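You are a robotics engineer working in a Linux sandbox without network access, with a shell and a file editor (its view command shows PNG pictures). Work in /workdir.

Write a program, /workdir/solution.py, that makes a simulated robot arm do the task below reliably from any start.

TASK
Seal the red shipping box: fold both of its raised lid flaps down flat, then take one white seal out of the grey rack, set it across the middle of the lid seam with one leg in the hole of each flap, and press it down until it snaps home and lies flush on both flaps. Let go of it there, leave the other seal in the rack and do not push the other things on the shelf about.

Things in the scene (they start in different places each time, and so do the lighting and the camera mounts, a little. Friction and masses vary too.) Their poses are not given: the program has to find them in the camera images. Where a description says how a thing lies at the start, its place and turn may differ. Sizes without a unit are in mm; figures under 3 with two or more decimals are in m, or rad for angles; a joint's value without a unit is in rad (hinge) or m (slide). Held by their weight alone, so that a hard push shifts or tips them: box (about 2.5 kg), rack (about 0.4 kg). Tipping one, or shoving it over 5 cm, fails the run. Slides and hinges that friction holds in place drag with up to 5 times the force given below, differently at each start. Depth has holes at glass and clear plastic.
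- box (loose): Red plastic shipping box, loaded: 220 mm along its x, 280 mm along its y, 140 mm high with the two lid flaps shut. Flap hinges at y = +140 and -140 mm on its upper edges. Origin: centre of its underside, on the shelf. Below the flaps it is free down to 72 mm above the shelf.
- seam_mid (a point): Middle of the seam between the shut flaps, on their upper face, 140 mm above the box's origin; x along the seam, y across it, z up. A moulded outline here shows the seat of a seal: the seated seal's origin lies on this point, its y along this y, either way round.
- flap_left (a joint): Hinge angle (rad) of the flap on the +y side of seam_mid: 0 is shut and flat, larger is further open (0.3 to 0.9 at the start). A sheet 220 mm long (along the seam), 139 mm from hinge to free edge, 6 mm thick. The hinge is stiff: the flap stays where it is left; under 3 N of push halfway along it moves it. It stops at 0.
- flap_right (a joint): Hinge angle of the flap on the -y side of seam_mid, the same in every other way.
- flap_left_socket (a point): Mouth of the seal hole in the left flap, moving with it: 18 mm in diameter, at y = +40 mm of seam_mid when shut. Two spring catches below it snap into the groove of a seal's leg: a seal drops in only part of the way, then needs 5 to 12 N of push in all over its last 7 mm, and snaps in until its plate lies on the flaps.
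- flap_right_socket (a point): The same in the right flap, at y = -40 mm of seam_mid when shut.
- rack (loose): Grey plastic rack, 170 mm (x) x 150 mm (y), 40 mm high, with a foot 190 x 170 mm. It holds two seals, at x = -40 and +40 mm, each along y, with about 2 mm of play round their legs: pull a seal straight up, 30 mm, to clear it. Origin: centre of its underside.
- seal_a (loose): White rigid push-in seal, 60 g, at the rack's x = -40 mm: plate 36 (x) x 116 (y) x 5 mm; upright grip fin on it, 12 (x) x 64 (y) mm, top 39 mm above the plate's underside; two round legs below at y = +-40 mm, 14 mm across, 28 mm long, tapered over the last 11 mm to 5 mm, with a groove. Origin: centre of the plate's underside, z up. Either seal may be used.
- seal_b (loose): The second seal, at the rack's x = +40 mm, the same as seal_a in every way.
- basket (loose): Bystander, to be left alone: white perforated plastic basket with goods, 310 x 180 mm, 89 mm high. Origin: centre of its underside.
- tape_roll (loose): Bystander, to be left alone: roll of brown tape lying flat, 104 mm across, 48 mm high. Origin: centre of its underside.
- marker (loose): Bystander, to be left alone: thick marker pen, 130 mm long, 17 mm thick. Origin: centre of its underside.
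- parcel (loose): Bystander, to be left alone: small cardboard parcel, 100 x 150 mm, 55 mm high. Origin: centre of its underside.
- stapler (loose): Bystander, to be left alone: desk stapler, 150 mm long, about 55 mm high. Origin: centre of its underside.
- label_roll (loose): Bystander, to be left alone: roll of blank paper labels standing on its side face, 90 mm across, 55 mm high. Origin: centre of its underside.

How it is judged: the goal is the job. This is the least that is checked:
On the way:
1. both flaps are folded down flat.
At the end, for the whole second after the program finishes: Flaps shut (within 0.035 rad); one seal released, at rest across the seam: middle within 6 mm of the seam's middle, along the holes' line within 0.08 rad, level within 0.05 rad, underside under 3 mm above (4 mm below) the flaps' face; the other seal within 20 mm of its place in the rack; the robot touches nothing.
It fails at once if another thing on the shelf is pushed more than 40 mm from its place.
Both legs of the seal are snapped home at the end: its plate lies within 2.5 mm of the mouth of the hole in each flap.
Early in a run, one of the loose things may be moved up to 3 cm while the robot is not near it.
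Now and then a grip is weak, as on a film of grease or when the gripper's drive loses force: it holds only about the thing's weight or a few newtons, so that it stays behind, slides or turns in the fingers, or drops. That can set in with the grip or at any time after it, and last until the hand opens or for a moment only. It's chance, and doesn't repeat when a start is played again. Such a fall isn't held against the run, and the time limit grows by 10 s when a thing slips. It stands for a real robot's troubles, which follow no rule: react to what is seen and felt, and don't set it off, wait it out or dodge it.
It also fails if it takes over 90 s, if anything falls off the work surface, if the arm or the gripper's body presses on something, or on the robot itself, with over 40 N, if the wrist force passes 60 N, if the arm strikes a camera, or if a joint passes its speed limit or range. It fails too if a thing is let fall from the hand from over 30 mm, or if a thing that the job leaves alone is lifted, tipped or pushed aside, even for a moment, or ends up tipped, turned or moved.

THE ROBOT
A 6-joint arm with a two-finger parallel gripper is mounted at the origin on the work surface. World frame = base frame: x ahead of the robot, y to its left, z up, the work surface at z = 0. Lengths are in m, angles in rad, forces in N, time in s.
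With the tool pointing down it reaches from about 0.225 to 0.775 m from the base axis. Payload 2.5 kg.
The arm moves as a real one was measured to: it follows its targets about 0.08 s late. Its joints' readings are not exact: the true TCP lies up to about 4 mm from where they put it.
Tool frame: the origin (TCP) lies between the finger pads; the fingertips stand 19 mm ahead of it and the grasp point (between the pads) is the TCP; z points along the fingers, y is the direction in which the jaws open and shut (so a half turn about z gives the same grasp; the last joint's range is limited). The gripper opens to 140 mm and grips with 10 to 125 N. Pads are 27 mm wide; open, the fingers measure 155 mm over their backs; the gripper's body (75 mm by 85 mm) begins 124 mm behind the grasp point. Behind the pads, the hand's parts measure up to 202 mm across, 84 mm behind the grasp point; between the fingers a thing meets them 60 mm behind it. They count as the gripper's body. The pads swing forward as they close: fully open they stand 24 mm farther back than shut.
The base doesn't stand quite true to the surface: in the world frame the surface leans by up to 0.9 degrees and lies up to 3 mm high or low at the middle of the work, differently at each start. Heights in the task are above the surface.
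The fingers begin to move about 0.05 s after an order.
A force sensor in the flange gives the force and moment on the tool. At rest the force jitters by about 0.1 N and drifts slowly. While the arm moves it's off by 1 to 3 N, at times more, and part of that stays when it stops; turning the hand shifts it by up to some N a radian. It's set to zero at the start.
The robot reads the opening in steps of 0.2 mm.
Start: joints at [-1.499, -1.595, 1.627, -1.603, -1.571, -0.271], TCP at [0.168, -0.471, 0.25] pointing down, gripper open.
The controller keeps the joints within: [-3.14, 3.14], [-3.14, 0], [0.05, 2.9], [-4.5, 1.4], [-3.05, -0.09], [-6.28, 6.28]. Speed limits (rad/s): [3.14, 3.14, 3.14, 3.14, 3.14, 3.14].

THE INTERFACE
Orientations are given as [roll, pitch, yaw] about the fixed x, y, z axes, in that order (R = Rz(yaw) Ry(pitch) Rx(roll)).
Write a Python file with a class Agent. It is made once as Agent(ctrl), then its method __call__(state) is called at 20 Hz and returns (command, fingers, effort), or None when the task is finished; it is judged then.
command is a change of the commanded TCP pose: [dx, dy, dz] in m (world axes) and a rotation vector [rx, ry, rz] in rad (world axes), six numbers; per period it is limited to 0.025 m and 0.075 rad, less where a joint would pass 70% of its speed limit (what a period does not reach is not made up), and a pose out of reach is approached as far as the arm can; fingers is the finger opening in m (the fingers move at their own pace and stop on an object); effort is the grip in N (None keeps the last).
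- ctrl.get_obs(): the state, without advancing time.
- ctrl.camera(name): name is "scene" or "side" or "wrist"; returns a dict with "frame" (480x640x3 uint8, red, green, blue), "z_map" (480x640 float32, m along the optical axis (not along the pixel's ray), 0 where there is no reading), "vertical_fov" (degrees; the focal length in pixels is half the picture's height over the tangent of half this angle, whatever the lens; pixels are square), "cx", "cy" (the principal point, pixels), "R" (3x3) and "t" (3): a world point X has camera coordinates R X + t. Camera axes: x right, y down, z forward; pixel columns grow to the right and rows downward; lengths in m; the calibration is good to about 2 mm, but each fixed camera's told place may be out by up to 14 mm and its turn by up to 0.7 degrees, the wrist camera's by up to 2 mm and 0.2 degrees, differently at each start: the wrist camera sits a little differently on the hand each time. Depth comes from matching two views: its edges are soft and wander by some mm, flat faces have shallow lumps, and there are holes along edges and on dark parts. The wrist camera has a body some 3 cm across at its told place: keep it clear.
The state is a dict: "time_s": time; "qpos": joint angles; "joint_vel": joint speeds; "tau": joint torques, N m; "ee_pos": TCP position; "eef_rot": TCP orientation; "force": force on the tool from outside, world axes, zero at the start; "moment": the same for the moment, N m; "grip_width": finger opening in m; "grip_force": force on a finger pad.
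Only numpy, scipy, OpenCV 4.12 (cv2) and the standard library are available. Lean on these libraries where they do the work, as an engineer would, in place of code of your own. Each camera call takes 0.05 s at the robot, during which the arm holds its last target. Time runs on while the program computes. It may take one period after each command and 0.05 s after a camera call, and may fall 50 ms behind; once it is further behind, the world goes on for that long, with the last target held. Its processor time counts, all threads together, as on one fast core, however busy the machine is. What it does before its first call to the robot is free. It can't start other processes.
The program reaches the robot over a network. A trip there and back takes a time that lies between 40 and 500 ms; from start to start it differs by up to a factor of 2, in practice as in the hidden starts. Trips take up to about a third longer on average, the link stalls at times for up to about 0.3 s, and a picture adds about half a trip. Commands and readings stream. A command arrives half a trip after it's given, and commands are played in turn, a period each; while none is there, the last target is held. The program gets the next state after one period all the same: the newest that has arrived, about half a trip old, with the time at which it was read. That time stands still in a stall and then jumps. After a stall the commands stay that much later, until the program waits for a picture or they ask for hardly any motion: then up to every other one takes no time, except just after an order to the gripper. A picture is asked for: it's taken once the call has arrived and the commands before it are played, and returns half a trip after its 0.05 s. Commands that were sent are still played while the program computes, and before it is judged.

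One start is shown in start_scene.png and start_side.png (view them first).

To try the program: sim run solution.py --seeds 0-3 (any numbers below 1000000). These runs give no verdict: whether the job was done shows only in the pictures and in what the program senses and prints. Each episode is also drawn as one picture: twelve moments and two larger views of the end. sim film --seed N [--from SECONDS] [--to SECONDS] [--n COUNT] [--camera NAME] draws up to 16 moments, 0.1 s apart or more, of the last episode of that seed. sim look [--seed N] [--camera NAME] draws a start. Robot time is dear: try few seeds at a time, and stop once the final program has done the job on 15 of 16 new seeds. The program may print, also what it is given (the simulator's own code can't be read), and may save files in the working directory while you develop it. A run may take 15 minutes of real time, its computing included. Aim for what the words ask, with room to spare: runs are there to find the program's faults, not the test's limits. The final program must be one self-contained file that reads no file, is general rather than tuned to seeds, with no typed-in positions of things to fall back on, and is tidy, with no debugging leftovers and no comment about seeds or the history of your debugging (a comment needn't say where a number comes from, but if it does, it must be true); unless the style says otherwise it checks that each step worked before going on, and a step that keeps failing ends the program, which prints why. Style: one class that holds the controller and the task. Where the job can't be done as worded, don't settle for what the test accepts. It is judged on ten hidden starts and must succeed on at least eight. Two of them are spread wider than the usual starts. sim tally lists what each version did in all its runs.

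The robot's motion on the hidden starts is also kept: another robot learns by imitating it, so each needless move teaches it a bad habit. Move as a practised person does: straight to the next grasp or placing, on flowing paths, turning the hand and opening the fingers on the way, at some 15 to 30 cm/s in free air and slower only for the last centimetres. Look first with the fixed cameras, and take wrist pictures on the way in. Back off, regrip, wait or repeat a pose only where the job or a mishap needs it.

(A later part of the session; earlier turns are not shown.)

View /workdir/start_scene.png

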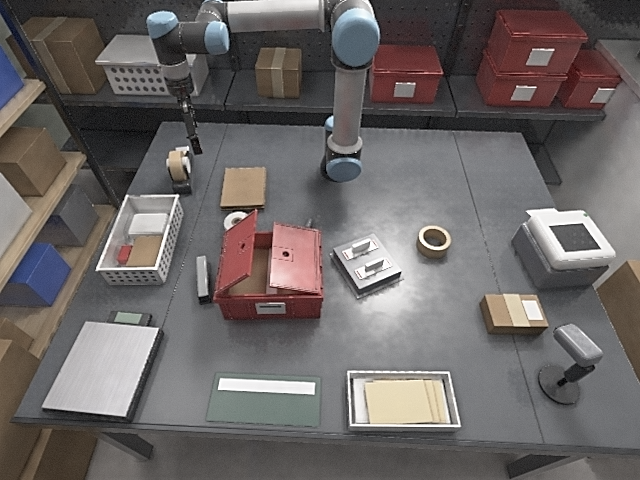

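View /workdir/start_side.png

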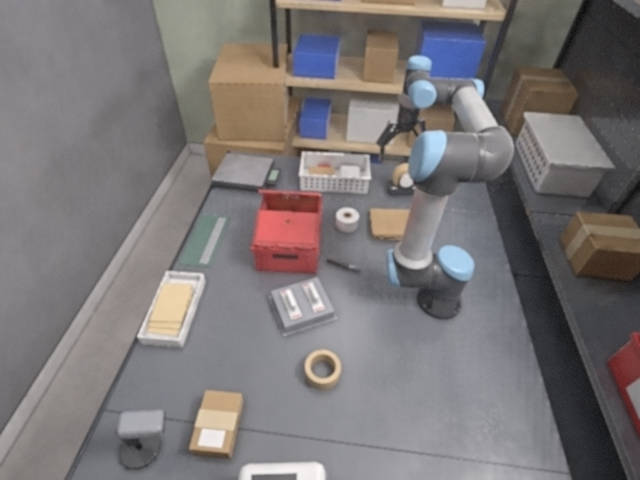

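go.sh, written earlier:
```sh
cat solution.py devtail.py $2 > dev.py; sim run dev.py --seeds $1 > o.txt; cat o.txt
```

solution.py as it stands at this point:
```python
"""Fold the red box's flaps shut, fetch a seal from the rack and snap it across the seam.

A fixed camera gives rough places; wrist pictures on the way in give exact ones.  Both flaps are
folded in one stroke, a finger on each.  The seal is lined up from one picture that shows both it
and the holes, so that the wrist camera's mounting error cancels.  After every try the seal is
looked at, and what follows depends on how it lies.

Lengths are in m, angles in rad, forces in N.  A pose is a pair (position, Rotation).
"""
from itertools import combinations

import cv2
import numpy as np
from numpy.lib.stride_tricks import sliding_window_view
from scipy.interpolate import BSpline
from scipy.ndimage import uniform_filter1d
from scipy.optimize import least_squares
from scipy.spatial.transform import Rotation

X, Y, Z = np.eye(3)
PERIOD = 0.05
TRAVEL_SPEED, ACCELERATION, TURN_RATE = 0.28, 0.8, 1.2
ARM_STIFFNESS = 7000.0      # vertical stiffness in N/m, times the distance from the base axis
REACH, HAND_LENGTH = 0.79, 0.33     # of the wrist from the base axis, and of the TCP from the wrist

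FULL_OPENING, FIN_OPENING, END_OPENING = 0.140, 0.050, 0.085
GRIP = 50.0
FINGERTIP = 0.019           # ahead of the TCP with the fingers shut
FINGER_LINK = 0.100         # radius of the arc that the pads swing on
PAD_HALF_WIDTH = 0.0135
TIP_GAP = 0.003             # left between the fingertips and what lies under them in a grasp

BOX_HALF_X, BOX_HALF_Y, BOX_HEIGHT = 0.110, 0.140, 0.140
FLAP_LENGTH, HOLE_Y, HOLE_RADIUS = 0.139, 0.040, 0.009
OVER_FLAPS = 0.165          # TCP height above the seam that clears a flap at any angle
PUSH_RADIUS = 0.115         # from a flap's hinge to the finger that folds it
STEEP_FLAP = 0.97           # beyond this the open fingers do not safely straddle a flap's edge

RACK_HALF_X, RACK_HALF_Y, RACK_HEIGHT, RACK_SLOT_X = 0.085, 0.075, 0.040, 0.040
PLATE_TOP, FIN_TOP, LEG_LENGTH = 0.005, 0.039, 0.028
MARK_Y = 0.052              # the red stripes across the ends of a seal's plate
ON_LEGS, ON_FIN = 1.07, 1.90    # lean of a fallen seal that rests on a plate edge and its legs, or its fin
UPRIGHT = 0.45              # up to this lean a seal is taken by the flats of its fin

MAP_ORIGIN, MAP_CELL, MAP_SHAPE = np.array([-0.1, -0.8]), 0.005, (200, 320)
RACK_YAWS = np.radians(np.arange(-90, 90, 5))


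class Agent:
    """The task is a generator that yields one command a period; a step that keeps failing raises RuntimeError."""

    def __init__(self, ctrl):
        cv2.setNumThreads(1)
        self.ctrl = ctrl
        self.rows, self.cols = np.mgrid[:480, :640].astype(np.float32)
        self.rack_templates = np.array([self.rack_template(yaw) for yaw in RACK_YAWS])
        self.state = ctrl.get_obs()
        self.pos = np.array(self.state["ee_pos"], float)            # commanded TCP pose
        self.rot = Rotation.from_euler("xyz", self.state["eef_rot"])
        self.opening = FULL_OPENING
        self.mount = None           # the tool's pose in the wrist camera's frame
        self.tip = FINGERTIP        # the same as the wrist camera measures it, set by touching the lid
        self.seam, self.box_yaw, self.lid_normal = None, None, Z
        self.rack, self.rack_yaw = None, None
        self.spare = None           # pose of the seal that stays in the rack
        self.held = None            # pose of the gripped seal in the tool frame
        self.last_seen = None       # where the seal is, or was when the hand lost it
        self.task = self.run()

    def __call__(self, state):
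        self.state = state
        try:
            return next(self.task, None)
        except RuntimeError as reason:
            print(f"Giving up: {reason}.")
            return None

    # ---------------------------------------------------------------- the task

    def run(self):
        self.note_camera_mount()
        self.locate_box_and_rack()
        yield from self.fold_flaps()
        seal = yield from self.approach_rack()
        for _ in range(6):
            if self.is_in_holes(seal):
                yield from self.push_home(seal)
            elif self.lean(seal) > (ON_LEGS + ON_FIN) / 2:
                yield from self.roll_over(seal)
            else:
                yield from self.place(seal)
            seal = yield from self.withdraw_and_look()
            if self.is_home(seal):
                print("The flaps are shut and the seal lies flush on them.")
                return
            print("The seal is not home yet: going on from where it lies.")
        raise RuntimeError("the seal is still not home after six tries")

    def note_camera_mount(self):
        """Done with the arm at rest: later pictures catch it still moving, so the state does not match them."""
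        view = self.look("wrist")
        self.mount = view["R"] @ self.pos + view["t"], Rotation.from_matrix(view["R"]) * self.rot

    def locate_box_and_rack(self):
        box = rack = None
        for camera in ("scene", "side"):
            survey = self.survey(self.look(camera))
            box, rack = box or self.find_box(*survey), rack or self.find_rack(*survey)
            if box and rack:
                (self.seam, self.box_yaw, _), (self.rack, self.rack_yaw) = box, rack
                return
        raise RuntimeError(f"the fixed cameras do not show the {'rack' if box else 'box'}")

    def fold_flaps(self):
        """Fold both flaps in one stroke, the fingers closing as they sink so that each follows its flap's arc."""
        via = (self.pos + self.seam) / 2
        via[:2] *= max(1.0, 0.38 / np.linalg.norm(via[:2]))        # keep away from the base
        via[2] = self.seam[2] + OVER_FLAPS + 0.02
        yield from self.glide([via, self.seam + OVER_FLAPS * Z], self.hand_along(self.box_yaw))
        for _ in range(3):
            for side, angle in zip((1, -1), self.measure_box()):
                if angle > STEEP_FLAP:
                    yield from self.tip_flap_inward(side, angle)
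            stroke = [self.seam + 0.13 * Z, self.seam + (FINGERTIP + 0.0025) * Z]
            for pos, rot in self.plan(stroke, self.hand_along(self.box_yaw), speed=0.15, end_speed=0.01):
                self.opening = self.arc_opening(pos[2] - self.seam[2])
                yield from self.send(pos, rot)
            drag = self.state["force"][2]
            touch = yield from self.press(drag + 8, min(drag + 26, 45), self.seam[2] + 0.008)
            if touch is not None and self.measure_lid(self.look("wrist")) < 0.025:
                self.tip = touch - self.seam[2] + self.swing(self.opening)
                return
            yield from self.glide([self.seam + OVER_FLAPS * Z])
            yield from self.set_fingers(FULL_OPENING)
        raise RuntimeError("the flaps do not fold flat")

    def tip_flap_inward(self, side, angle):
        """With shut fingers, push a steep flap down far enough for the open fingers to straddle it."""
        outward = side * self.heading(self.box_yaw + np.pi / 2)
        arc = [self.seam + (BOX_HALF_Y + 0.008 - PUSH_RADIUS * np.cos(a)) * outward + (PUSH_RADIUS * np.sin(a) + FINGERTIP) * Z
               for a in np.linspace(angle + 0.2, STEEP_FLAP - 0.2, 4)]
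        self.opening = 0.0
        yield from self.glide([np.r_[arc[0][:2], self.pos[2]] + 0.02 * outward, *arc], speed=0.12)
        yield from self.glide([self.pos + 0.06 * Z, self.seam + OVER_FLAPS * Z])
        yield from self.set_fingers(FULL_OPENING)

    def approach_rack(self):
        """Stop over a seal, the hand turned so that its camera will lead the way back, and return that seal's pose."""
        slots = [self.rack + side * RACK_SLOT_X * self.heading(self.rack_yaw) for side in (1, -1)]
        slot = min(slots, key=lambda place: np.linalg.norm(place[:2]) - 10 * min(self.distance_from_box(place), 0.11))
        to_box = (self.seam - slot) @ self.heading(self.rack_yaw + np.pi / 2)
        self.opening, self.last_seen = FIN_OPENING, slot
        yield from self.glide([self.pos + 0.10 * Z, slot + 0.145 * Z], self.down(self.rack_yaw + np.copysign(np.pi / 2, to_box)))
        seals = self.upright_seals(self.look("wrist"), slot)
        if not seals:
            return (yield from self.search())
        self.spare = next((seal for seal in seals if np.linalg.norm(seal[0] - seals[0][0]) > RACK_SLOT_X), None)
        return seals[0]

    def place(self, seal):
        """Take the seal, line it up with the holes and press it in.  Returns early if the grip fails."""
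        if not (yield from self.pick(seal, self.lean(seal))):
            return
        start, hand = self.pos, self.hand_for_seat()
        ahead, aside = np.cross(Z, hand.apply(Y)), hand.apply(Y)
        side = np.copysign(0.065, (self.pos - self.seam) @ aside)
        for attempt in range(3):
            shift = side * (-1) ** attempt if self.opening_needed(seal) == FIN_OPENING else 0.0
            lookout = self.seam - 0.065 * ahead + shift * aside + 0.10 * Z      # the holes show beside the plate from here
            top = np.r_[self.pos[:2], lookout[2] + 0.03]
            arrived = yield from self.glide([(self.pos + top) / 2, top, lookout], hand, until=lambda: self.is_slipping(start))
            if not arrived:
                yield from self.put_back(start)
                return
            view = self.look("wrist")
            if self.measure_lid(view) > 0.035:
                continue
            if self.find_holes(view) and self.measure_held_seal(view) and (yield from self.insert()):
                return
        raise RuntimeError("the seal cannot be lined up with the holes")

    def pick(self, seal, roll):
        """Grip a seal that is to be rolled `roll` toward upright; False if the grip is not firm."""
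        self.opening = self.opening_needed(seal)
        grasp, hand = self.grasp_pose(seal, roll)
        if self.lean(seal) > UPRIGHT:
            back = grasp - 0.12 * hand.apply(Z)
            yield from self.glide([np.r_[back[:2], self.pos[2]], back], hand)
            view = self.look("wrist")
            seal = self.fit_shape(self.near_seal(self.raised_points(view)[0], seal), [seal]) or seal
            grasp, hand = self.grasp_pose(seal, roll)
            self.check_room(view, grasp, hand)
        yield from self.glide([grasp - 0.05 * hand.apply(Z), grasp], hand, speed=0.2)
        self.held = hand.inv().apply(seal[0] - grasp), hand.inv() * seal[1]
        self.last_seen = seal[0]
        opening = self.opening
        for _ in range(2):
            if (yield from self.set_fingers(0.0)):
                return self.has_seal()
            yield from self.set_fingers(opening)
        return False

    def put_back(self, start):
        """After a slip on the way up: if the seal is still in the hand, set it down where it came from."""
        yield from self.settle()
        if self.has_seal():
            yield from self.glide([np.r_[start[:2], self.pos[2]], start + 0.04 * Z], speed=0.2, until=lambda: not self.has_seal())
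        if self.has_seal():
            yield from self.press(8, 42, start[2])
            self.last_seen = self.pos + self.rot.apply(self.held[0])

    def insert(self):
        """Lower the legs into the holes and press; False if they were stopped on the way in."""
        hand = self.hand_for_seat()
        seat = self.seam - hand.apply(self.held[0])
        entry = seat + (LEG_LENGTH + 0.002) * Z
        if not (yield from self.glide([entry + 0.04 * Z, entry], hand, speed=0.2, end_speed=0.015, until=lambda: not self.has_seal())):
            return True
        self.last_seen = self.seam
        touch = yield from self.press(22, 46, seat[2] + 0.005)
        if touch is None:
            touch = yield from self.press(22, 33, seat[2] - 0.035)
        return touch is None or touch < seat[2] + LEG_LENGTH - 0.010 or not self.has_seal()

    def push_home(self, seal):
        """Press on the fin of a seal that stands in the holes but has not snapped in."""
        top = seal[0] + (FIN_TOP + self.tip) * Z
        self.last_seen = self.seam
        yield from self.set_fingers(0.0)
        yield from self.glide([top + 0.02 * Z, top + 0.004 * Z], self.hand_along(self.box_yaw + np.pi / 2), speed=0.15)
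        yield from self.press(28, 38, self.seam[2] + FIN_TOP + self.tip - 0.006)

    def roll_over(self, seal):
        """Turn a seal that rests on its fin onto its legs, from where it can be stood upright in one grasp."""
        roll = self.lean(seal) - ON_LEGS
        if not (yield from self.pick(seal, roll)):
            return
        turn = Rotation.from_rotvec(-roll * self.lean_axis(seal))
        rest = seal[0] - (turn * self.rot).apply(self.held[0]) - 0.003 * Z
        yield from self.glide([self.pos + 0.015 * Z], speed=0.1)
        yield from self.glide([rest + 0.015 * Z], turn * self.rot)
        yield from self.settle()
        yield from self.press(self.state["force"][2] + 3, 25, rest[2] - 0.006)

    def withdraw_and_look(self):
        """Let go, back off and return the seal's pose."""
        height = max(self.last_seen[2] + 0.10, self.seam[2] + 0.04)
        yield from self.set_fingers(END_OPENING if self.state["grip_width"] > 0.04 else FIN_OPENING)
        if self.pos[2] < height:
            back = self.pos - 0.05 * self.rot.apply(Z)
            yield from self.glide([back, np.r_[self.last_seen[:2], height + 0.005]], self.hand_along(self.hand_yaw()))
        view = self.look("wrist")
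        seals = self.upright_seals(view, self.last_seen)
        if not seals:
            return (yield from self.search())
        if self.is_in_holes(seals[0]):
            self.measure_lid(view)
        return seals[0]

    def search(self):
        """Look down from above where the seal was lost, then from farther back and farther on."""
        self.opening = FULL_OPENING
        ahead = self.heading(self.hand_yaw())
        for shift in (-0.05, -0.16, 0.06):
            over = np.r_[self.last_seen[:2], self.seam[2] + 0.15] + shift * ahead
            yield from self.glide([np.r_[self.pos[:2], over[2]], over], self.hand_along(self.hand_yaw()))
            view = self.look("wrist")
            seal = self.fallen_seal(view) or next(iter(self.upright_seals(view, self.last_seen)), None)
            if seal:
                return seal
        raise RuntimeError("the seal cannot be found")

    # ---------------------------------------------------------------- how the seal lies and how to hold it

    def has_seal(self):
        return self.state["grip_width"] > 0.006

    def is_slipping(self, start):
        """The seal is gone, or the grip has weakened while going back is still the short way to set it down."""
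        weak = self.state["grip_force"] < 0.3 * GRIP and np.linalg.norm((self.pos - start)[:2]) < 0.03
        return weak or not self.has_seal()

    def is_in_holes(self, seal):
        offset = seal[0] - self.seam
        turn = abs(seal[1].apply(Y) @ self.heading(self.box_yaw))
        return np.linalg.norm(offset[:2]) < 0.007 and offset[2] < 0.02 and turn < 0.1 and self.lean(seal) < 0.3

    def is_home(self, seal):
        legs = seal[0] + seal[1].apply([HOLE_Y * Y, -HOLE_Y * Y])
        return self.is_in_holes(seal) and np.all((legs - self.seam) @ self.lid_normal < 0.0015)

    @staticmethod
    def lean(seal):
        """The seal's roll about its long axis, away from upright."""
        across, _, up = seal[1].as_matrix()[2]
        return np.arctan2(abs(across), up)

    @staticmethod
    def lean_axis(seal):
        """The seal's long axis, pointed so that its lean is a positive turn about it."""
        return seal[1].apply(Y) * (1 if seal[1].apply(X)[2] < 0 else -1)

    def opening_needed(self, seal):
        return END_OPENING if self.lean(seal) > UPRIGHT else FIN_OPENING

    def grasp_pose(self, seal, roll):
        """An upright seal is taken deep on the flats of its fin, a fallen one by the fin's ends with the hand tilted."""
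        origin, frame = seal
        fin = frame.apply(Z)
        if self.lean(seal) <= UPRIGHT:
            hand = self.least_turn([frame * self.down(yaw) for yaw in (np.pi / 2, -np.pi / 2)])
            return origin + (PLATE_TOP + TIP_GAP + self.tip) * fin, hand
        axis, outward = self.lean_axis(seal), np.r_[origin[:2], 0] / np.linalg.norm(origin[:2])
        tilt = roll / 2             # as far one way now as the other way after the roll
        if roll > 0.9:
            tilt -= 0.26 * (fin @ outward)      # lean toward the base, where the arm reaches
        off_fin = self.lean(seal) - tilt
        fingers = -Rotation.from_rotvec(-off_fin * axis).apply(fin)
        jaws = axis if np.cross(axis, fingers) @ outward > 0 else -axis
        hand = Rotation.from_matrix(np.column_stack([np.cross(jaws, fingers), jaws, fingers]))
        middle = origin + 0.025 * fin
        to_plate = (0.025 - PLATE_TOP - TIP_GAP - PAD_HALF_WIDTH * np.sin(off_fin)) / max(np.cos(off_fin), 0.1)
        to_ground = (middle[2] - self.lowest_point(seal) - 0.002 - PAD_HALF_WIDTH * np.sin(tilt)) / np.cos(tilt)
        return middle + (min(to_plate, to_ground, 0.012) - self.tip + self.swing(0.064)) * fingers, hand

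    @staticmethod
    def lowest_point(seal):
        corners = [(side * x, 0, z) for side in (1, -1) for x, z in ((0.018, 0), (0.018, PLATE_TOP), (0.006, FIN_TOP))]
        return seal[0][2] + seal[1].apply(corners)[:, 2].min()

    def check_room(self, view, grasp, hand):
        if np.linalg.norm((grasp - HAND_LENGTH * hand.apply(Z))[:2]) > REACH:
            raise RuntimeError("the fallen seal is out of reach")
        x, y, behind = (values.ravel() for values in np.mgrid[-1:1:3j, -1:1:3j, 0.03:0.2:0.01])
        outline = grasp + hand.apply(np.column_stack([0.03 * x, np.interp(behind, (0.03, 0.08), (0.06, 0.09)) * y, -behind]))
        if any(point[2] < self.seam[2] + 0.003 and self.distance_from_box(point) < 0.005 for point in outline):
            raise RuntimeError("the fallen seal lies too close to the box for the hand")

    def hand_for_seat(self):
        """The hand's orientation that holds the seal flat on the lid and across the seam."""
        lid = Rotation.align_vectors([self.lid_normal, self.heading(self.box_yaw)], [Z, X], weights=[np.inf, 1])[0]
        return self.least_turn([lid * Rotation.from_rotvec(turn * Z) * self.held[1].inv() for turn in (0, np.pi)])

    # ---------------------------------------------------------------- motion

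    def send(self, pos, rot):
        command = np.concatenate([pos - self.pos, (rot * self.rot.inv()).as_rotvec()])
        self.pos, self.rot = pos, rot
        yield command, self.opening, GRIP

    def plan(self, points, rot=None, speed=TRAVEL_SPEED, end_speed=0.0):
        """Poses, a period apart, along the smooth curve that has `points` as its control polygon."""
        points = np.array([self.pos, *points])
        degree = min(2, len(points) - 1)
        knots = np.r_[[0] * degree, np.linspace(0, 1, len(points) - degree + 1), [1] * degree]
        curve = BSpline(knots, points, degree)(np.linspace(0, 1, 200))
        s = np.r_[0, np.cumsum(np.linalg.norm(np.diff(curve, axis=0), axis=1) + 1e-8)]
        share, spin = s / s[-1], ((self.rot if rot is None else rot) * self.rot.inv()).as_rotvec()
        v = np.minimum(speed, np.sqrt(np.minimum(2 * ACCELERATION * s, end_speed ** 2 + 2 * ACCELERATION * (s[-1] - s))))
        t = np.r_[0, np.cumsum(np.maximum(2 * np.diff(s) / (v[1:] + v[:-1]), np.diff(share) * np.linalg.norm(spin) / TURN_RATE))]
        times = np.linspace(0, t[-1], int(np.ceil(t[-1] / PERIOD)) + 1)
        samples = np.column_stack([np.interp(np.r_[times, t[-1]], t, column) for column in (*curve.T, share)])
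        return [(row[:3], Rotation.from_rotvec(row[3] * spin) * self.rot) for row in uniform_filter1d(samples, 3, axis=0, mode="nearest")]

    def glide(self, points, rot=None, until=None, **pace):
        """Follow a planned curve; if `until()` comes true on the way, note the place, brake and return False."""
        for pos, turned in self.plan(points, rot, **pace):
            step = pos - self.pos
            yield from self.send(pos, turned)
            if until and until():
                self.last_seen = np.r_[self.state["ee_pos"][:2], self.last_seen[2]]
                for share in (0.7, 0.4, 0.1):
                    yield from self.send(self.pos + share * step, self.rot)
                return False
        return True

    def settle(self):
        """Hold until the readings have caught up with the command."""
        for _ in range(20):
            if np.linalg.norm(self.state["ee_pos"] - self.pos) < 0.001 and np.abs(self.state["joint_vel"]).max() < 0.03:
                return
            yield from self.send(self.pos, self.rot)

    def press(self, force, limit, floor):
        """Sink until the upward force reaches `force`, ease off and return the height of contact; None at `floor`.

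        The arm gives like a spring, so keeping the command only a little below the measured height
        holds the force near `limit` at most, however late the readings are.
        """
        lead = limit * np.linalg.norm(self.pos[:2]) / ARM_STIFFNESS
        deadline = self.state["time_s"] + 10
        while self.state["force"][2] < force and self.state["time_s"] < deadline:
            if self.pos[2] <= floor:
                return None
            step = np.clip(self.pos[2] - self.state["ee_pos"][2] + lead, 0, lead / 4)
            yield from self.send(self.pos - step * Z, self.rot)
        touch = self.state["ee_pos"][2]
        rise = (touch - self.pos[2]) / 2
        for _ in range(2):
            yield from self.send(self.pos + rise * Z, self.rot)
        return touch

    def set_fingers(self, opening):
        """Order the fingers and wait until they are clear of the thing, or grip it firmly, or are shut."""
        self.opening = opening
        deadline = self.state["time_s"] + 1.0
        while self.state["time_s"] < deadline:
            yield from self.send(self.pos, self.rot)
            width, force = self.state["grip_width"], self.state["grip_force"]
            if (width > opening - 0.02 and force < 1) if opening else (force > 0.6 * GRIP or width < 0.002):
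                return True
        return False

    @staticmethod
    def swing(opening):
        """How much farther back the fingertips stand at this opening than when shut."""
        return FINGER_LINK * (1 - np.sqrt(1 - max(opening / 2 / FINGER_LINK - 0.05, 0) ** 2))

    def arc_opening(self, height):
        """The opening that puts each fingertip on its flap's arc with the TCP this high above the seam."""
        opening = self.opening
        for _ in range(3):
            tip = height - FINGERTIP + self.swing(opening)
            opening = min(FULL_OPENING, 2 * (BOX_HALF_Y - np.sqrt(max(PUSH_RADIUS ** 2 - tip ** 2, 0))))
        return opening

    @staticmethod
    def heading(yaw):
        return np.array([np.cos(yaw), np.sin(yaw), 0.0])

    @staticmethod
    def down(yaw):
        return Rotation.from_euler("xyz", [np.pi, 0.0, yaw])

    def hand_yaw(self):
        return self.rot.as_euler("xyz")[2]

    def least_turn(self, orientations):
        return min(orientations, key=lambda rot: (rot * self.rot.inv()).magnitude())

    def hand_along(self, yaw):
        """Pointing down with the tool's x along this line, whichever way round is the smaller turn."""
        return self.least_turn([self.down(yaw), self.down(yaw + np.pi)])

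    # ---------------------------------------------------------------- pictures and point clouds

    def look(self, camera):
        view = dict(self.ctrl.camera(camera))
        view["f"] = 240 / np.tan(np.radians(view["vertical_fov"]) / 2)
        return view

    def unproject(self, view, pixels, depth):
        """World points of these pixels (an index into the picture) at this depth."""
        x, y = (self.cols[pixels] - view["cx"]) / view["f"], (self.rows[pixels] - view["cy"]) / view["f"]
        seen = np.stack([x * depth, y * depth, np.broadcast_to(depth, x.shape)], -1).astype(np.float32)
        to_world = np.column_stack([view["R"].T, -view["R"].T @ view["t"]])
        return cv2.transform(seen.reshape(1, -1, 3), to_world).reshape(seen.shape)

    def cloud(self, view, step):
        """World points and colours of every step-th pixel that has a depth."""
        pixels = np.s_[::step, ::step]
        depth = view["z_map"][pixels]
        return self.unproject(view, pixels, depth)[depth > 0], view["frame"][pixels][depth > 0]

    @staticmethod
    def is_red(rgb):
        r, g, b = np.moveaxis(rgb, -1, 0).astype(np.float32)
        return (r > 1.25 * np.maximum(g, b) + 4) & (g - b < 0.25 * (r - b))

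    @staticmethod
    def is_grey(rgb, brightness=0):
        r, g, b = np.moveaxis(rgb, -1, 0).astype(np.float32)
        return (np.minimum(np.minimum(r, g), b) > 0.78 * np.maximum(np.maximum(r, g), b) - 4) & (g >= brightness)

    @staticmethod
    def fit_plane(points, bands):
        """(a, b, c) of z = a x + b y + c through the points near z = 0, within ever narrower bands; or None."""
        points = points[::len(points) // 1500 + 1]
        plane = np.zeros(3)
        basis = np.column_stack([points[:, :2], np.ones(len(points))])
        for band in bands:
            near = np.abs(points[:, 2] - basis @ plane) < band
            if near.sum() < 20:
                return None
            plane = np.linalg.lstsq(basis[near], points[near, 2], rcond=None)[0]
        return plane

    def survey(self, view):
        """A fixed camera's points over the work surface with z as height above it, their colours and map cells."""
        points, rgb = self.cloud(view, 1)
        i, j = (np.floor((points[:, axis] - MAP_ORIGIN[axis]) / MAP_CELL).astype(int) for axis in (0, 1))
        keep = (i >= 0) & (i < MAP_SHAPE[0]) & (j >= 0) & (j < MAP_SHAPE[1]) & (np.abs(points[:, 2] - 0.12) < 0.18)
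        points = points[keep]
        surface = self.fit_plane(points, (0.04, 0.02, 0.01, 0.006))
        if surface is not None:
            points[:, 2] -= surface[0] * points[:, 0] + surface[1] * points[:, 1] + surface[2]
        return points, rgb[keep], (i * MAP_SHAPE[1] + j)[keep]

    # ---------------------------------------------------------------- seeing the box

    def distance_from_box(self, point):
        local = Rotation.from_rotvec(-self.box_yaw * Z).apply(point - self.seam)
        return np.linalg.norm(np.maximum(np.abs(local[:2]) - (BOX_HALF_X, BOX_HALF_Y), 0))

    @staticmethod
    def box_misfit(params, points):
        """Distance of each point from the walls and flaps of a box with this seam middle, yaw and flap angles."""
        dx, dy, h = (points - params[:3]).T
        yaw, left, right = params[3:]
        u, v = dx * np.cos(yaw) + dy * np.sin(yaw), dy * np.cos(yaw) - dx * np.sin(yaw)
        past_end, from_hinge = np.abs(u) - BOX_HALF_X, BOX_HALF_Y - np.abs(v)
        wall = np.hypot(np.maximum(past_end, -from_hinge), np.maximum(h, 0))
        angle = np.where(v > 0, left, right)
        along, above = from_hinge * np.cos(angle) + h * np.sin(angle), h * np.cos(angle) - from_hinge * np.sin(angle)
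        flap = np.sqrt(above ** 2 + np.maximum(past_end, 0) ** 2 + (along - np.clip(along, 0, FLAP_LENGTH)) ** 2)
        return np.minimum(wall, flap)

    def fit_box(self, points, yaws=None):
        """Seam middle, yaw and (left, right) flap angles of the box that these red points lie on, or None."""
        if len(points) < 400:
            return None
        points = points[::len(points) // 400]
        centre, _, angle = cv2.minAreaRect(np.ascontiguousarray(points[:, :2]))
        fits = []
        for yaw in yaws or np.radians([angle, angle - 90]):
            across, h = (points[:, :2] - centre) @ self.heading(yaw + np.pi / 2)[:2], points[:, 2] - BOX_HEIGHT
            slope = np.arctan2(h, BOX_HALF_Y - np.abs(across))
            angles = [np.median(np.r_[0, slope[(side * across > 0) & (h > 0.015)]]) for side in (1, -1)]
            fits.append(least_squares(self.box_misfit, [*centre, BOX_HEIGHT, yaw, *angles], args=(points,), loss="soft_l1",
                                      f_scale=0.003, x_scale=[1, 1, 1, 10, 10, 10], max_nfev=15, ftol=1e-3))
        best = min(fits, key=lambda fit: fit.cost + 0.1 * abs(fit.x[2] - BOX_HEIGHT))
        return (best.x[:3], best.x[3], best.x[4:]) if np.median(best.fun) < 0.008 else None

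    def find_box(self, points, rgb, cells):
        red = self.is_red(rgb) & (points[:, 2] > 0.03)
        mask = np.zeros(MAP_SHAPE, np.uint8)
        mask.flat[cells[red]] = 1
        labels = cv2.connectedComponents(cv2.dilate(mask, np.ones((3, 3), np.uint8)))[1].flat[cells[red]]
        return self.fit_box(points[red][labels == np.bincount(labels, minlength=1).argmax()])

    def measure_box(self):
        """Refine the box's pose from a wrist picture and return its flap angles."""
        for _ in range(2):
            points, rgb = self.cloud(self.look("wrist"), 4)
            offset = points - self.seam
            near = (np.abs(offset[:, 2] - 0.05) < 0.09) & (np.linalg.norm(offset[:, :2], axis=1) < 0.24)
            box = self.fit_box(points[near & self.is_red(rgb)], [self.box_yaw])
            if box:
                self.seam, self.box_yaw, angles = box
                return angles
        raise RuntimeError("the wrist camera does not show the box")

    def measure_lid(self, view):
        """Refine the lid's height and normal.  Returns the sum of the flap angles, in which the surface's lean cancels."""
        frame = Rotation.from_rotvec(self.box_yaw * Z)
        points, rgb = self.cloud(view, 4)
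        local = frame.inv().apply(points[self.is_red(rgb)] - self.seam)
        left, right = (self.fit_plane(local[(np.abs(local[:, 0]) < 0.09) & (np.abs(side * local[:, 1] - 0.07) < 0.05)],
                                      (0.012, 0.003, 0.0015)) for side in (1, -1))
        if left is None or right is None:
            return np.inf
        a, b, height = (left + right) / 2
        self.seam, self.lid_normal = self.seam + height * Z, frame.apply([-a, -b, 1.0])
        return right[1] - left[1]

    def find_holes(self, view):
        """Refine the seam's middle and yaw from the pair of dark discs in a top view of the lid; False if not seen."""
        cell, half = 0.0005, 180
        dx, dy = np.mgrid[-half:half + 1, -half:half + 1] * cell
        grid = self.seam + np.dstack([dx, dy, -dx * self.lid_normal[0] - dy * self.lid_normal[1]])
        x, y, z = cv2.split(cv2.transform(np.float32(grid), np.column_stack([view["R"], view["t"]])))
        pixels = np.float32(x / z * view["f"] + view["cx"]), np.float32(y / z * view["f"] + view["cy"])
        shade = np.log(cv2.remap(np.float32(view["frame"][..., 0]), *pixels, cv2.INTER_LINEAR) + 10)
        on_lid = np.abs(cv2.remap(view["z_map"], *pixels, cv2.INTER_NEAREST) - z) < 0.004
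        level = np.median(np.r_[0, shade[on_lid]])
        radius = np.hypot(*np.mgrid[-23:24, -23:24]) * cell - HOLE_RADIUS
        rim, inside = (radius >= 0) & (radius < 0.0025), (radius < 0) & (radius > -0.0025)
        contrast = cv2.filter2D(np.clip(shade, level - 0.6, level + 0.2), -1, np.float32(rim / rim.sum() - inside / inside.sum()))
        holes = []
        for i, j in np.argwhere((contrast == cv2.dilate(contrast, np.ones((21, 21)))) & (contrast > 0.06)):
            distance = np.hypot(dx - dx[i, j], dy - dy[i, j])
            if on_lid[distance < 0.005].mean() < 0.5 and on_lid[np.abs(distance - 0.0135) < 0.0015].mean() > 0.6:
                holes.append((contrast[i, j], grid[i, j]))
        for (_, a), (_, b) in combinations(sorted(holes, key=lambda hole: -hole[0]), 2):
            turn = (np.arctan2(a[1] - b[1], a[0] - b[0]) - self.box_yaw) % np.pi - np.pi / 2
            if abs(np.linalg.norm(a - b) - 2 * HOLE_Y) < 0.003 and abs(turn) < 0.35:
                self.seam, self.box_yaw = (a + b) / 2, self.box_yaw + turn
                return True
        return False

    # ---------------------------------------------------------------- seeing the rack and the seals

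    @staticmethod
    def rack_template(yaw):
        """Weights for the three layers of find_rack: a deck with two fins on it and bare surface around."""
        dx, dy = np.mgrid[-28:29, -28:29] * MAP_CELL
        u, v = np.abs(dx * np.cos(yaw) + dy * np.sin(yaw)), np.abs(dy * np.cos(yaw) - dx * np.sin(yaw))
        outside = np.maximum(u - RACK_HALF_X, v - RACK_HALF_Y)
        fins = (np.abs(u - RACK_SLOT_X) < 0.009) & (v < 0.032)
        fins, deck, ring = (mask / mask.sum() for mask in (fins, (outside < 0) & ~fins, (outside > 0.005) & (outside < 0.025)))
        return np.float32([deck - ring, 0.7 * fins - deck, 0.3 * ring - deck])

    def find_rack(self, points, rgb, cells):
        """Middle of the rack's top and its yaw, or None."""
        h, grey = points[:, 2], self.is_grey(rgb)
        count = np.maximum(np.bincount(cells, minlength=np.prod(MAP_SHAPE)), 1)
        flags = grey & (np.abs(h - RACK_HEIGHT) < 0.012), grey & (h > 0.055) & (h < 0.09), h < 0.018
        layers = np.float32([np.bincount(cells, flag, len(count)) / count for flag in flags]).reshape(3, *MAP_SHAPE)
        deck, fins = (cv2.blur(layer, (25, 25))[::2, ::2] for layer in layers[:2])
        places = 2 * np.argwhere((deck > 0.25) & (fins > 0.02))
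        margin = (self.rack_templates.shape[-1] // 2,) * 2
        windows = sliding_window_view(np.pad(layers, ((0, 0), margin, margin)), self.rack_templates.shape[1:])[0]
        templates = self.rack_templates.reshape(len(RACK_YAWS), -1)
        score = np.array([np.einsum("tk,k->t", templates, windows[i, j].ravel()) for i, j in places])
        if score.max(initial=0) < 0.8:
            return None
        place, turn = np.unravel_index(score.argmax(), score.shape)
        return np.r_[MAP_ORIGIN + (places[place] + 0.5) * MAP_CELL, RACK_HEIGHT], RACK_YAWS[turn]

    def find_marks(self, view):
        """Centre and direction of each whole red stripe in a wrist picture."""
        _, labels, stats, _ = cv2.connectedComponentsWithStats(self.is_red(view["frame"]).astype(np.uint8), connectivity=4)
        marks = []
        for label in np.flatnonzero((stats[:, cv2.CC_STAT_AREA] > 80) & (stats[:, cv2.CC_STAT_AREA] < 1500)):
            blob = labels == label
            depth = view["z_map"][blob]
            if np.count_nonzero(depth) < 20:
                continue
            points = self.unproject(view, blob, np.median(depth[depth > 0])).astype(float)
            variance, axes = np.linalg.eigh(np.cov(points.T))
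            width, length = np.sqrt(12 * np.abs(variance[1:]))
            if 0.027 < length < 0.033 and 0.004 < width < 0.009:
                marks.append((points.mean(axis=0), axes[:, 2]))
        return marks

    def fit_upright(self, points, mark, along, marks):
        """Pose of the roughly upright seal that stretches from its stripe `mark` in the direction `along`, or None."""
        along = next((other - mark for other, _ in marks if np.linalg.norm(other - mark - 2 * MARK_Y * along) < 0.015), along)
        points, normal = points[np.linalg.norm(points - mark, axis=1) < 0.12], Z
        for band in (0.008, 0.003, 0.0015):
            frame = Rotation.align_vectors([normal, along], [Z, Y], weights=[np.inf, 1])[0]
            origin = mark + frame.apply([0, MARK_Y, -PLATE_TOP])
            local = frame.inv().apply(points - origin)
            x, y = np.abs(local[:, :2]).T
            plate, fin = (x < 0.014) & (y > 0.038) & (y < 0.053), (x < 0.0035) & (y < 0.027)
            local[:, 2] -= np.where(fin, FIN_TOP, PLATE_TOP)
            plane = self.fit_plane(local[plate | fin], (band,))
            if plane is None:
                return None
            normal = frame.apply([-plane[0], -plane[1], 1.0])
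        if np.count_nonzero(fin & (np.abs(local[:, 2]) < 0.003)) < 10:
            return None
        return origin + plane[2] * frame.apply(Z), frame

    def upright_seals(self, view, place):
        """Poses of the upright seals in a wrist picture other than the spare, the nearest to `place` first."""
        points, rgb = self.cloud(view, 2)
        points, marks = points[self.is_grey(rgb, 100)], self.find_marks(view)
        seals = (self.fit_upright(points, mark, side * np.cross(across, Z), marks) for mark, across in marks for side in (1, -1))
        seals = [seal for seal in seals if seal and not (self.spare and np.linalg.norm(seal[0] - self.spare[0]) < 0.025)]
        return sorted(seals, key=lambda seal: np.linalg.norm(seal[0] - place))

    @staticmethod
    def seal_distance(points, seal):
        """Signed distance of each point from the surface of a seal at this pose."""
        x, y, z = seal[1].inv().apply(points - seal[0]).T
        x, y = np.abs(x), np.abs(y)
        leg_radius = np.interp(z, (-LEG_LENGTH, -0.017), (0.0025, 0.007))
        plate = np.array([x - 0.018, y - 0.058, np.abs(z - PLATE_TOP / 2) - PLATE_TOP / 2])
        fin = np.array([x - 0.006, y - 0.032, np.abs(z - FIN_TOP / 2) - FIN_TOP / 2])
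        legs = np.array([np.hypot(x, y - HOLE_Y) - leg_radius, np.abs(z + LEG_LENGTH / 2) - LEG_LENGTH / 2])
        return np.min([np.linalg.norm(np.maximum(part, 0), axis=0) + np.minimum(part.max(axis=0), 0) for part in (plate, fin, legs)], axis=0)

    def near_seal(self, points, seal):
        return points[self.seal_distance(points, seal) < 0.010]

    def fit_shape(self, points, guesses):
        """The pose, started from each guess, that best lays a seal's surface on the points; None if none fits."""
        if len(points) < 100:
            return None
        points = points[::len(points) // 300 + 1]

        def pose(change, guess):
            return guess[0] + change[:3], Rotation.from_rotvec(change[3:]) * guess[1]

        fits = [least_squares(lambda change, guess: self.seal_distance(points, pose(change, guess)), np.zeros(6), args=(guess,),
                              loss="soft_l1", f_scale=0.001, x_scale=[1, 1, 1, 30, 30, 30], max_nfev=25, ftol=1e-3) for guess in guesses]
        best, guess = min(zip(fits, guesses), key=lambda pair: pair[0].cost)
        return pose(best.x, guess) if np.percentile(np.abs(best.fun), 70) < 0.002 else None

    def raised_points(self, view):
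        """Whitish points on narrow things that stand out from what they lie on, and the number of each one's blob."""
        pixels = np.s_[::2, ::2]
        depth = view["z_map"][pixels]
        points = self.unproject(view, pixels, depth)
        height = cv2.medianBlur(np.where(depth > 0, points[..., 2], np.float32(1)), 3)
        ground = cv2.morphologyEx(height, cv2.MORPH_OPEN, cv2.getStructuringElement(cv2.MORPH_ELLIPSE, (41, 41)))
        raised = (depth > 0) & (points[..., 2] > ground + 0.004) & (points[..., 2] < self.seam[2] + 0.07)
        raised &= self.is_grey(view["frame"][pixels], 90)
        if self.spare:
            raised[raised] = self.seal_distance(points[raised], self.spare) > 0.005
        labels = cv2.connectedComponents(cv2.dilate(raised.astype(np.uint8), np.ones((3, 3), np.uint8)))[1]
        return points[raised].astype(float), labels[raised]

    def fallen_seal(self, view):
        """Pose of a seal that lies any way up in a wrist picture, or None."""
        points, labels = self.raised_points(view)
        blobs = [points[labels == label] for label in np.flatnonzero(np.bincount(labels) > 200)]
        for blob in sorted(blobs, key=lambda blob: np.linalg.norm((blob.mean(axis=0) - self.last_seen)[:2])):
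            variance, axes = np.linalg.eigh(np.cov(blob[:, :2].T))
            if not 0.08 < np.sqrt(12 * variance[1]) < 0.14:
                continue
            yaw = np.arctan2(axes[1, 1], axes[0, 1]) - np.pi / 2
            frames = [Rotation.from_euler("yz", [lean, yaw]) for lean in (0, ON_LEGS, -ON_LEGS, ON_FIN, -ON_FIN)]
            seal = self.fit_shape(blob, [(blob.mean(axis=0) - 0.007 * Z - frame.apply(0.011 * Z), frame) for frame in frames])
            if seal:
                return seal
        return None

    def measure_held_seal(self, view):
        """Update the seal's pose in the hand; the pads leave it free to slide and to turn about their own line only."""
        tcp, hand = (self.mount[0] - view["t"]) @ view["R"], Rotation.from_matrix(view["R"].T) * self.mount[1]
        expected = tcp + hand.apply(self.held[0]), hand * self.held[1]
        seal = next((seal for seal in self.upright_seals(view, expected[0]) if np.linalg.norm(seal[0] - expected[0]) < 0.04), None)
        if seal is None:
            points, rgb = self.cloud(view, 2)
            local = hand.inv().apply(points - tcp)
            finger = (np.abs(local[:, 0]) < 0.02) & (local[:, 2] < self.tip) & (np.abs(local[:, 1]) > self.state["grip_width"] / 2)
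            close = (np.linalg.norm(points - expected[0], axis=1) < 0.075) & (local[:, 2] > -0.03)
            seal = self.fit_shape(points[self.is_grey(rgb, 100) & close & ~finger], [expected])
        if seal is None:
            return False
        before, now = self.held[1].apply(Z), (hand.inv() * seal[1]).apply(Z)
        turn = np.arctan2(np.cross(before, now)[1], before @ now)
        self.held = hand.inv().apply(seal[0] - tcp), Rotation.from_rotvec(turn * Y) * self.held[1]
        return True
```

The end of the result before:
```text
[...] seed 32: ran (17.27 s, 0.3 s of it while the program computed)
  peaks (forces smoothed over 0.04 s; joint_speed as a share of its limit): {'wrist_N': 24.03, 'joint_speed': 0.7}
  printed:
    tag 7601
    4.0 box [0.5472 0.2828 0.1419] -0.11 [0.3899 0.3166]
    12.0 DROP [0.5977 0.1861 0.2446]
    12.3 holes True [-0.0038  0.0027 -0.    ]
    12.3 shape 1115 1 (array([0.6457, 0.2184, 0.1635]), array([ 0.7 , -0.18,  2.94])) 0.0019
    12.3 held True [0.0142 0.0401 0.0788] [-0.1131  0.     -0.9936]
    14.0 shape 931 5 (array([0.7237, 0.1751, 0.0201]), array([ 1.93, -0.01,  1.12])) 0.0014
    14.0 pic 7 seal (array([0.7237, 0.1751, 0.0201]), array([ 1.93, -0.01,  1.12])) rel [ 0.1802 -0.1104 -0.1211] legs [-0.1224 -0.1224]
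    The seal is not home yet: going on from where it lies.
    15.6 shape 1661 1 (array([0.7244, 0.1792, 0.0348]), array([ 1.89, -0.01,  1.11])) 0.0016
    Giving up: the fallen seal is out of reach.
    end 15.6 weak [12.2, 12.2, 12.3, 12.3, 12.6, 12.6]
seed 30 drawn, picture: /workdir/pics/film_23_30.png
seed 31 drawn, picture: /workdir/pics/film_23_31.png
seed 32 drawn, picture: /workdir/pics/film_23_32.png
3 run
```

```bash
cd /workdir; python - <<'E'
s=open('solution.py').read()
def rep(a,b):
    global s
    assert s.count(a)==1,(a,s.count(a)); s=s.replace(a,b)
def between(a,b,new):
    global s
    i=s.index(a); j=s.index(b,i); s=s[:i]+new+s[j:]
between("ON_LEGS, ON_FIN =","\nMAP_ORIGIN",'''UPRIGHT = 0.45              # up to this lean a seal is taken by the flats of its fin
FALLEN, FALLEN_HEIGHT = 1.90, 0.0186    # lean, and height of the origin, of a seal resting on a plate edge and its fin
STEEP_GRASP, SHALLOW_GRASP = 1.55, 0.77     # fingers to fin: for moving a fallen seal, and for standing it up
''')
rep('''        self.task = self.run()''','''        self.surroundings = None    # point cloud around a fallen seal
        self.task = self.run()''')
between("            elif self.lean(seal) > (ON","            seal = yield from self.withdraw",'''            elif self.lean(seal) < UPRIGHT:
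                yield from self.place(seal)
            elif self.is_laid_out(seal):
                yield from self.stand_up(seal)
            else:
                yield from self.lay_out(seal)
''')
between("    def place(self","    def put_back",'''    def place(self, seal):
        """Take an upright seal by its fin, line it up with the holes and press it in.  Returns early if the grip fails."""
        origin, frame = seal
        hand = self.least_turn([frame * self.down(yaw) for yaw in (np.pi / 2, -np.pi / 2)])
        grasp = origin + (PLATE_TOP + TIP_GAP + self.tip) * frame.apply(Z)
        self.opening = FIN_OPENING
        yield from self.glide([grasp + 0.05 * frame.apply(Z), grasp], hand, speed=0.2)
        if not (yield from self.grip(seal)):
            return
        hand = self.least_turn(self.hands_for_seat())
        aside = np.copysign(0.065, (grasp - self.seam) @ hand.apply(Y))
        for side in (aside, -aside, aside):         # the holes show beside the plate
            if not (yield from self.carry(self.seam + hand.apply([-0.065, side, 0]) + 0.10 * Z, hand)):
                return
            view = self.look("wrist")
            if self.measure_lid(view) < 0.035 and self.find_holes(view) and self.measure_held_seal(view):
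                if (yield from self.insert(self.least_turn(self.hands_for_seat()))):
                    return
            if not self.has_seal():
                return
        raise RuntimeError("the seal cannot be lined up with the holes")

    def grip(self, seal):
        """Close on the seal, a second time if the grip comes out weak; True once it is held firmly."""
        self.held = self.rot.inv().apply(seal[0] - self.pos), self.rot.inv() * seal[1]
        self.last_seen, opening = seal[0], self.opening
        for _ in range(2):
            if (yield from self.set_fingers(0.0)):
                return self.has_seal()
            yield from self.set_fingers(opening)
        return False

    def carry(self, goal, hand):
        """Lift the seal straight up and take it to `goal`; False if it slips."""
        start, top = self.pos, np.r_[self.pos[:2], goal[2] + 0.03]

        def slipping():
            near_start = np.linalg.norm((self.pos - start)[:2]) < 0.03 and start[2] < self.seam[2]
            return not self.has_seal() or (near_start and self.state["grip_force"] < 0.3 * GRIP)

        if (yield from self.glide([(start + top) / 2, top, goal], hand, until=slipping)):
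            return True
        yield from self.put_back(start)
        return False

''')
rep('''    def insert(self):
        """Lower the legs into the holes and press; False if they were stopped on the way in."""
        hand = self.hand_for_seat()
''','''    def insert(self, hand):
        """Lower the legs into the holes and press; False if they were stopped on the way in."""
''')
between("    def roll_over","    def withdraw_and_look",'''    def take_fallen(self, seal, grasp, hand):
        """Grip a fallen seal by the ends of its fin, first feeling for the surface with the open fingers."""
        fingers = hand.apply(Z)
        closing = (self.swing(END_OPENING) - self.swing(FIN_LENGTH)) * fingers
        ready = grasp + closing + 0.004 * Z
        back = ready - 0.06 * fingers + 0.01 * Z
        self.opening = END_OPENING
        yield from self.glide([np.r_[back[:2], self.pos[2]], back + 0.04 * Z], hand)
        yield from self.glide([back, ready], speed=0.1)
        yield from self.settle()
        yield from self.press(self.state["force"][2] + 4, 20, ready[2] - 0.012)
        yield from self.glide([self.pos - closing + 0.002 * Z])
        return (yield from self.grip(seal))

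    def lay_out(self, seal):
        """Move a fallen seal onto the lid, where the hand has room to come at it from the side."""
        outward = np.r_[seal[0][:2], 0]
        grasp, hands = self.end_grasp(seal, STEEP_GRASP)
        hand = max(hands, key=lambda rot: rot.apply(X) @ outward)
        self.check_room(grasp, hand)
        if not (yield from self.take_fallen(seal, grasp, hand)):
            return
        hand = self.least_turn([Rotation.from_euler("yz", [FALLEN, yaw]) * self.held[1].inv() * flip
                                for yaw in self.layout_yaws() for flip in [Rotation.identity()]])
        ahead = self.heading(hand.as_euler("xyz")[2])
        if not (yield from self.carry(self.seam - 0.085 * ahead + 0.11 * Z, hand)):
            return
        view = self.look("wrist")
        if not (self.measure_lid(view) < 0.035 and self.find_holes(view)):
            raise RuntimeError("the holes cannot be seen")
        self.last_seen = self.seam
        rest = self.seam + FALLEN_HEIGHT * Z - hand.apply(self.held[0])
        yield from self.glide([rest + 0.04 * Z, rest + 0.008 * Z], speed=0.15)
        yield from self.settle()
        yield from self.press(self.state["force"][2] + 3, 20, rest[2] - 0.01)

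    def stand_up(self, seal):
        """Take a laid-out seal from the side, turn it upright and press it in, the hand leaning toward the base."""
        grasp, hands = self.end_grasp(seal, SHALLOW_GRASP)
        if not (yield from self.take_fallen(seal, grasp, self.least_turn(hands))):
            return
        for _ in range(2):
            hand = max(self.hands_for_seat(), key=lambda rot: rot.apply(Z)[:2] @ self.seam[:2])
            if not (yield from self.carry(self.seam + 0.10 * Z, hand)):
                return
            self.measure_held_seal(self.look("wrist"))
            if (yield from self.insert(self.least_turn(self.hands_for_seat()))):
                return
        raise RuntimeError("the righted seal does not go into the holes")

''')
rep('''        hand = self.least_turn([Rotation.from_euler("yz", [FALLEN, yaw]) * self.held[1].inv() * flip
                                for yaw in self.layout_yaws() for flip in [Rotation.identity()]])
''','''        lean = np.copysign(FALLEN, -seal[1].apply(X)[2])
        hand = self.least_turn([Rotation.from_euler("yz", [lean, yaw + np.pi * (lean < 0)]) * self.held[1].inv() for yaw in self.layout_yaws()])
''')
rep("PLATE_TOP, FIN_TOP, LEG_LENGTH = 0.005, 0.039, 0.028","PLATE_TOP, FIN_TOP, FIN_LENGTH, LEG_LENGTH = 0.005, 0.039, 0.064, 0.028")
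between('''        yield from self.set_fingers(END_OPENING if''','''        view = self.look("wrist")
        seals''','''        by_ends = self.state["grip_width"] > FIN_OPENING + 0.005
        yield from self.set_fingers(END_OPENING if by_ends else FIN_OPENING)
        if by_ends:
            yield from self.glide([self.pos - 0.04 * self.rot.apply(Z) + 0.02 * Z])
            return (yield from self.search())
        if self.pos[2] < height:
            yield from self.glide([self.pos - 0.05 * self.rot.apply(Z), np.r_[self.last_seen[:2], height + 0.005]])
''')
between('''        seals = self.upright_seals(view, self.last_seen)
        if not seals:''','''    def search''','''        seals = self.upright_seals(view, self.last_seen)
        return self.with_lid(seals[0], view) if seals else (yield from self.search())

''')
between('''            yield from self.glide([np.r_[self.pos[:2], over[2]], over]''','''        raise RuntimeError("the seal cannot be found")''','''            yield from self.glide([np.r_[self.pos[:2], over[2]], over], self.down(self.hand_yaw()))
            view = self.look("wrist")
            seal = next(iter(self.upright_seals(view, self.last_seen)), None) or self.fallen_seal(view)
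            if seal:
                self.surroundings = self.cloud(view, 3)[0]
                return self.with_lid(seal, view)
''')
between("    def is_slipping","    def is_in_holes",'''    def with_lid(self, seal, view):
        """Pass the seal on; if it is in the holes, measure the lid in the same picture so that the two compare."""
        if self.is_in_holes(seal):
            self.measure_lid(view)
        return seal

''')
between("    @staticmethod\n    def lean_axis","    # ---------------------------------------------------------------- motion",'''    def layout_yaws(self):
        """Directions for the fin of a laid-out seal: sideways and a little toward the base, where the arm reaches."""
        return np.arctan2(self.seam[1], self.seam[0]) + np.array([2.0, -2.0])

    def is_laid_out(self, seal):
        aligned = any(seal[1].apply(Z) @ self.heading(yaw) > 0.85 for yaw in self.layout_yaws())
        return aligned and np.linalg.norm(seal[0] - self.seam) < 0.04

    def end_grasp(self, seal, off_fin):
        """TCP position and the two hand orientations that hold a fallen seal's fin by its ends, the fingers `off_fin` from it.

        One corner of each pad stands just clear of the plate and the other of the surface.
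        """
        origin, frame = seal
        fin, downward = frame.apply(Z), frame.apply(X) * np.copysign(1, -frame.apply(X)[2])
        fingers = np.sin(off_fin) * downward - np.cos(off_fin) * fin
        tips = origin + (PLATE_TOP + 0.005 + PAD_HALF_WIDTH * np.sin(off_fin)) * fin
        corners = [(side * x, 0, z) for side in (1, -1) for x, z in ((0.018, 0), (0.018, PLATE_TOP), (0.006, FIN_TOP))]
        lowest = origin[2] + frame.apply(corners)[:, 2].min() + 0.002 + PAD_HALF_WIDTH * np.linalg.norm(fingers[:2])
        tips = tips + min((lowest - tips[2]) / downward[2], 0.008) * downward
        hands = [Rotation.from_matrix(np.column_stack([np.cross(jaws, fingers), jaws, fingers])) for jaws in frame.apply([Y, -Y])]
        return tips - (self.tip - self.swing(FIN_LENGTH)) * fingers, hands

    def check_room(self, grasp, hand):
        if np.linalg.norm((grasp - HAND_LENGTH * hand.apply(Z))[:2]) > REACH:
            raise RuntimeError("the fallen seal is out of reach")
        points = self.surroundings[self.surroundings[:, 2] < self.seam[2] + 0.01]
        x, y, z = hand.inv().apply(points - grasp).T
        inside = (z < 0.005) & (np.abs(x) < np.interp(-z, (0.03, 0.12), (0.016, 0.043))) \\
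            & (np.abs(y) < np.interp(-z, (0.01, 0.07), (0.054, 0.09))) & ((np.abs(y) > 0.038) | (z < -0.05))
        if np.count_nonzero(inside & ((np.abs(x) < 0.012) | (z < -0.03))) > 12:
            raise RuntimeError("the hand has no room where the seal has fallen")

    def hands_for_seat(self):
        """The two hand orientations that hold the seal flat on the lid and across the seam."""
        lid = Rotation.align_vectors([self.lid_normal, self.heading(self.box_yaw)], [Z, X], weights=[np.inf, 1])[0]
        return [lid * Rotation.from_rotvec(turn * Z) * self.held[1].inv() for turn in (0, np.pi)]

''')
between("        points = self.surroundings[","            raise RuntimeError(\"the hand has no room",'''        x, y, z = hand.inv().apply(self.surroundings[self.surroundings[:, 2] < self.seam[2] + 0.01] - grasp).T
        inside = (np.abs(x) < np.interp(-z, (0.03, 0.12), (0.012, 0.043))) & (np.abs(y) < np.interp(-z, (0.01, 0.07), (0.054, 0.09)))
        between_fingers = (np.abs(y) < 0.038) & (z > -0.05)
        if np.count_nonzero(inside & (z < 0.005) & ~between_fingers) > 12:
''')
rep("share, spin = s / s[-1], ((","share = (1 - np.cos(np.pi * s / s[-1])) / 2         # of the turn, which starts and ends gently\n        spin = ((")
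rep("TURN_RATE = 0.28, 0.8, 1.2","TURN_RATE = 0.28, 0.8, 1.3")
rep("for lean in (0, ON_LEGS, -ON_LEGS, ON_FIN, -ON_FIN)]","for lean in np.linspace(-FALLEN, FALLEN, 5)]")
rep('''        if seal is None:
            return False
''','''        if seal is None or np.linalg.norm(seal[0] - expected[0]) > 0.04:
            return False
''')
open('solution.py','w').write(s)
E
python - <<'E'
import pickle,numpy as np
pics,rows=pickle.load(open('/workdir/data/r_7601.pkl','rb'))
for s,p,o,n,c in rows[-45::4]: print(s['time_s'],s['ee_pos'].round(3),p.round(3),s['qpos'].round(2),n)
E
sh go.sh 30-31 d1.py
```

```text
13.025 [0.604 0.211 0.242] [0.604 0.211 0.243] [ 0.13 -1.25  1.25 -1.57 -1.58 -1.33] withdraw_and_look/search/glide
13.4333 [0.604 0.211 0.243] [0.604 0.209 0.258] [ 0.13 -1.25  1.25 -1.57 -1.58 -1.33] withdraw_and_look/search/glide
13.6333 [0.603 0.21  0.255] [0.601 0.185 0.287] [ 0.13 -1.25  1.22 -1.54 -1.58 -1.33] withdraw_and_look/search/glide
13.8333 [0.602 0.19  0.284] [0.599 0.163 0.291] [ 0.09 -1.27  1.17 -1.47 -1.57 -1.36] withdraw_and_look/search/glide
14.2417 [0.599 0.161 0.291] [0.6   0.162 0.291] [ 0.05 -1.29  1.18 -1.46 -1.57 -1.41] roll_over/pick/glide
14.4417 [0.6   0.162 0.291] [0.621 0.173 0.29 ] [ 0.05 -1.29  1.18 -1.46 -1.57 -1.41] roll_over/pick/glide
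14.6333 [0.616 0.17  0.291] [0.665 0.196 0.282] [ 0.07 -1.23  1.1  -1.43 -1.6  -1.36] roll_over/pick/glide
14.8417 [0.658 0.192 0.285] [0.709 0.22  0.259] [ 0.13 -1.06  0.85 -1.32 -1.67 -1.24] roll_over/pick/glide
15.0417 [0.703 0.217 0.264] [0.74  0.237 0.218] [ 0.19 -0.82  0.51 -1.17 -1.74 -1.11] roll_over/pick/glide
15.2417 [0.732 0.232 0.23 ] [0.755 0.244 0.167] [ 0.22 -0.56  0.11 -0.97 -1.79 -1.01] roll_over/pick/glide
15.4417 [0.74  0.237 0.175] [0.757 0.246 0.136] [ 0.25 -0.45  0.05 -0.96 -1.84 -0.9 ] roll_over/pick/glide
15.6417 [0.741 0.238 0.139] [0.757 0.246 0.131] [ 0.26 -0.4   0.05 -0.97 -1.88 -0.84] 
seed 30: ran (20.54 s, 0.19 s of it while the program computed)
  peaks (forces smoothed over 0.04 s; joint_speed as a share of its limit): {'wrist_N': 30.87, 'joint_speed': 0.5}
  printed:
    tag 5186
    2.7 box [ 0.5581 -0.2543  0.1429] 0.05 [0.7486 0.5873]
    13.0 holes True [ 0.0138  0.013  -0.0001]
    13.0 held True [-0.0005  0.0004  0.0274] [-0.0005  0.     -1.    ]
    18.7 pic 6 seal (array([ 0.5721, -0.2425,  0.1414]), array([-0.02, -0.01,  0.06])) rel [ 0.0003 -0.0012  0.0001] legs [0.0001 0.0001]
    The flaps are shut and the seal lies flush on them.
    end 18.7 weak []
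seed 31: ran (20.18 s, 0.38 s of it while the program computed)
  peaks (forces smoothed over 0.04 s; joint_speed as a share of its limit): {'wrist_N': 37.24, 'joint_speed': 0.52}
  printed:
    tag 7555
    3.8 box [0.5666 0.184  0.1454] -0.02 [0.4683 0.299 ]
    13.2 holes True [-0.0007  0.0033 -0.    ]
    13.2 held True [0.0008 0.0017 0.0258] [ 0.0077  0.     -1.    ]
    18.4 pic 6 seal (array([0.5664, 0.1866, 0.1441]), array([0.01, 0.  , 3.12])) rel [ 0.0005 -0.0007  0.0001] legs [0.0001 0.0001]
    The flaps are shut and the seal lies flush on them.
    end 18.4 weak []
seed 30 drawn, picture: /workdir/pics/film_25_30.png
seed 31 drawn, picture: /workdir/pics/film_25_31.png
2 run
```

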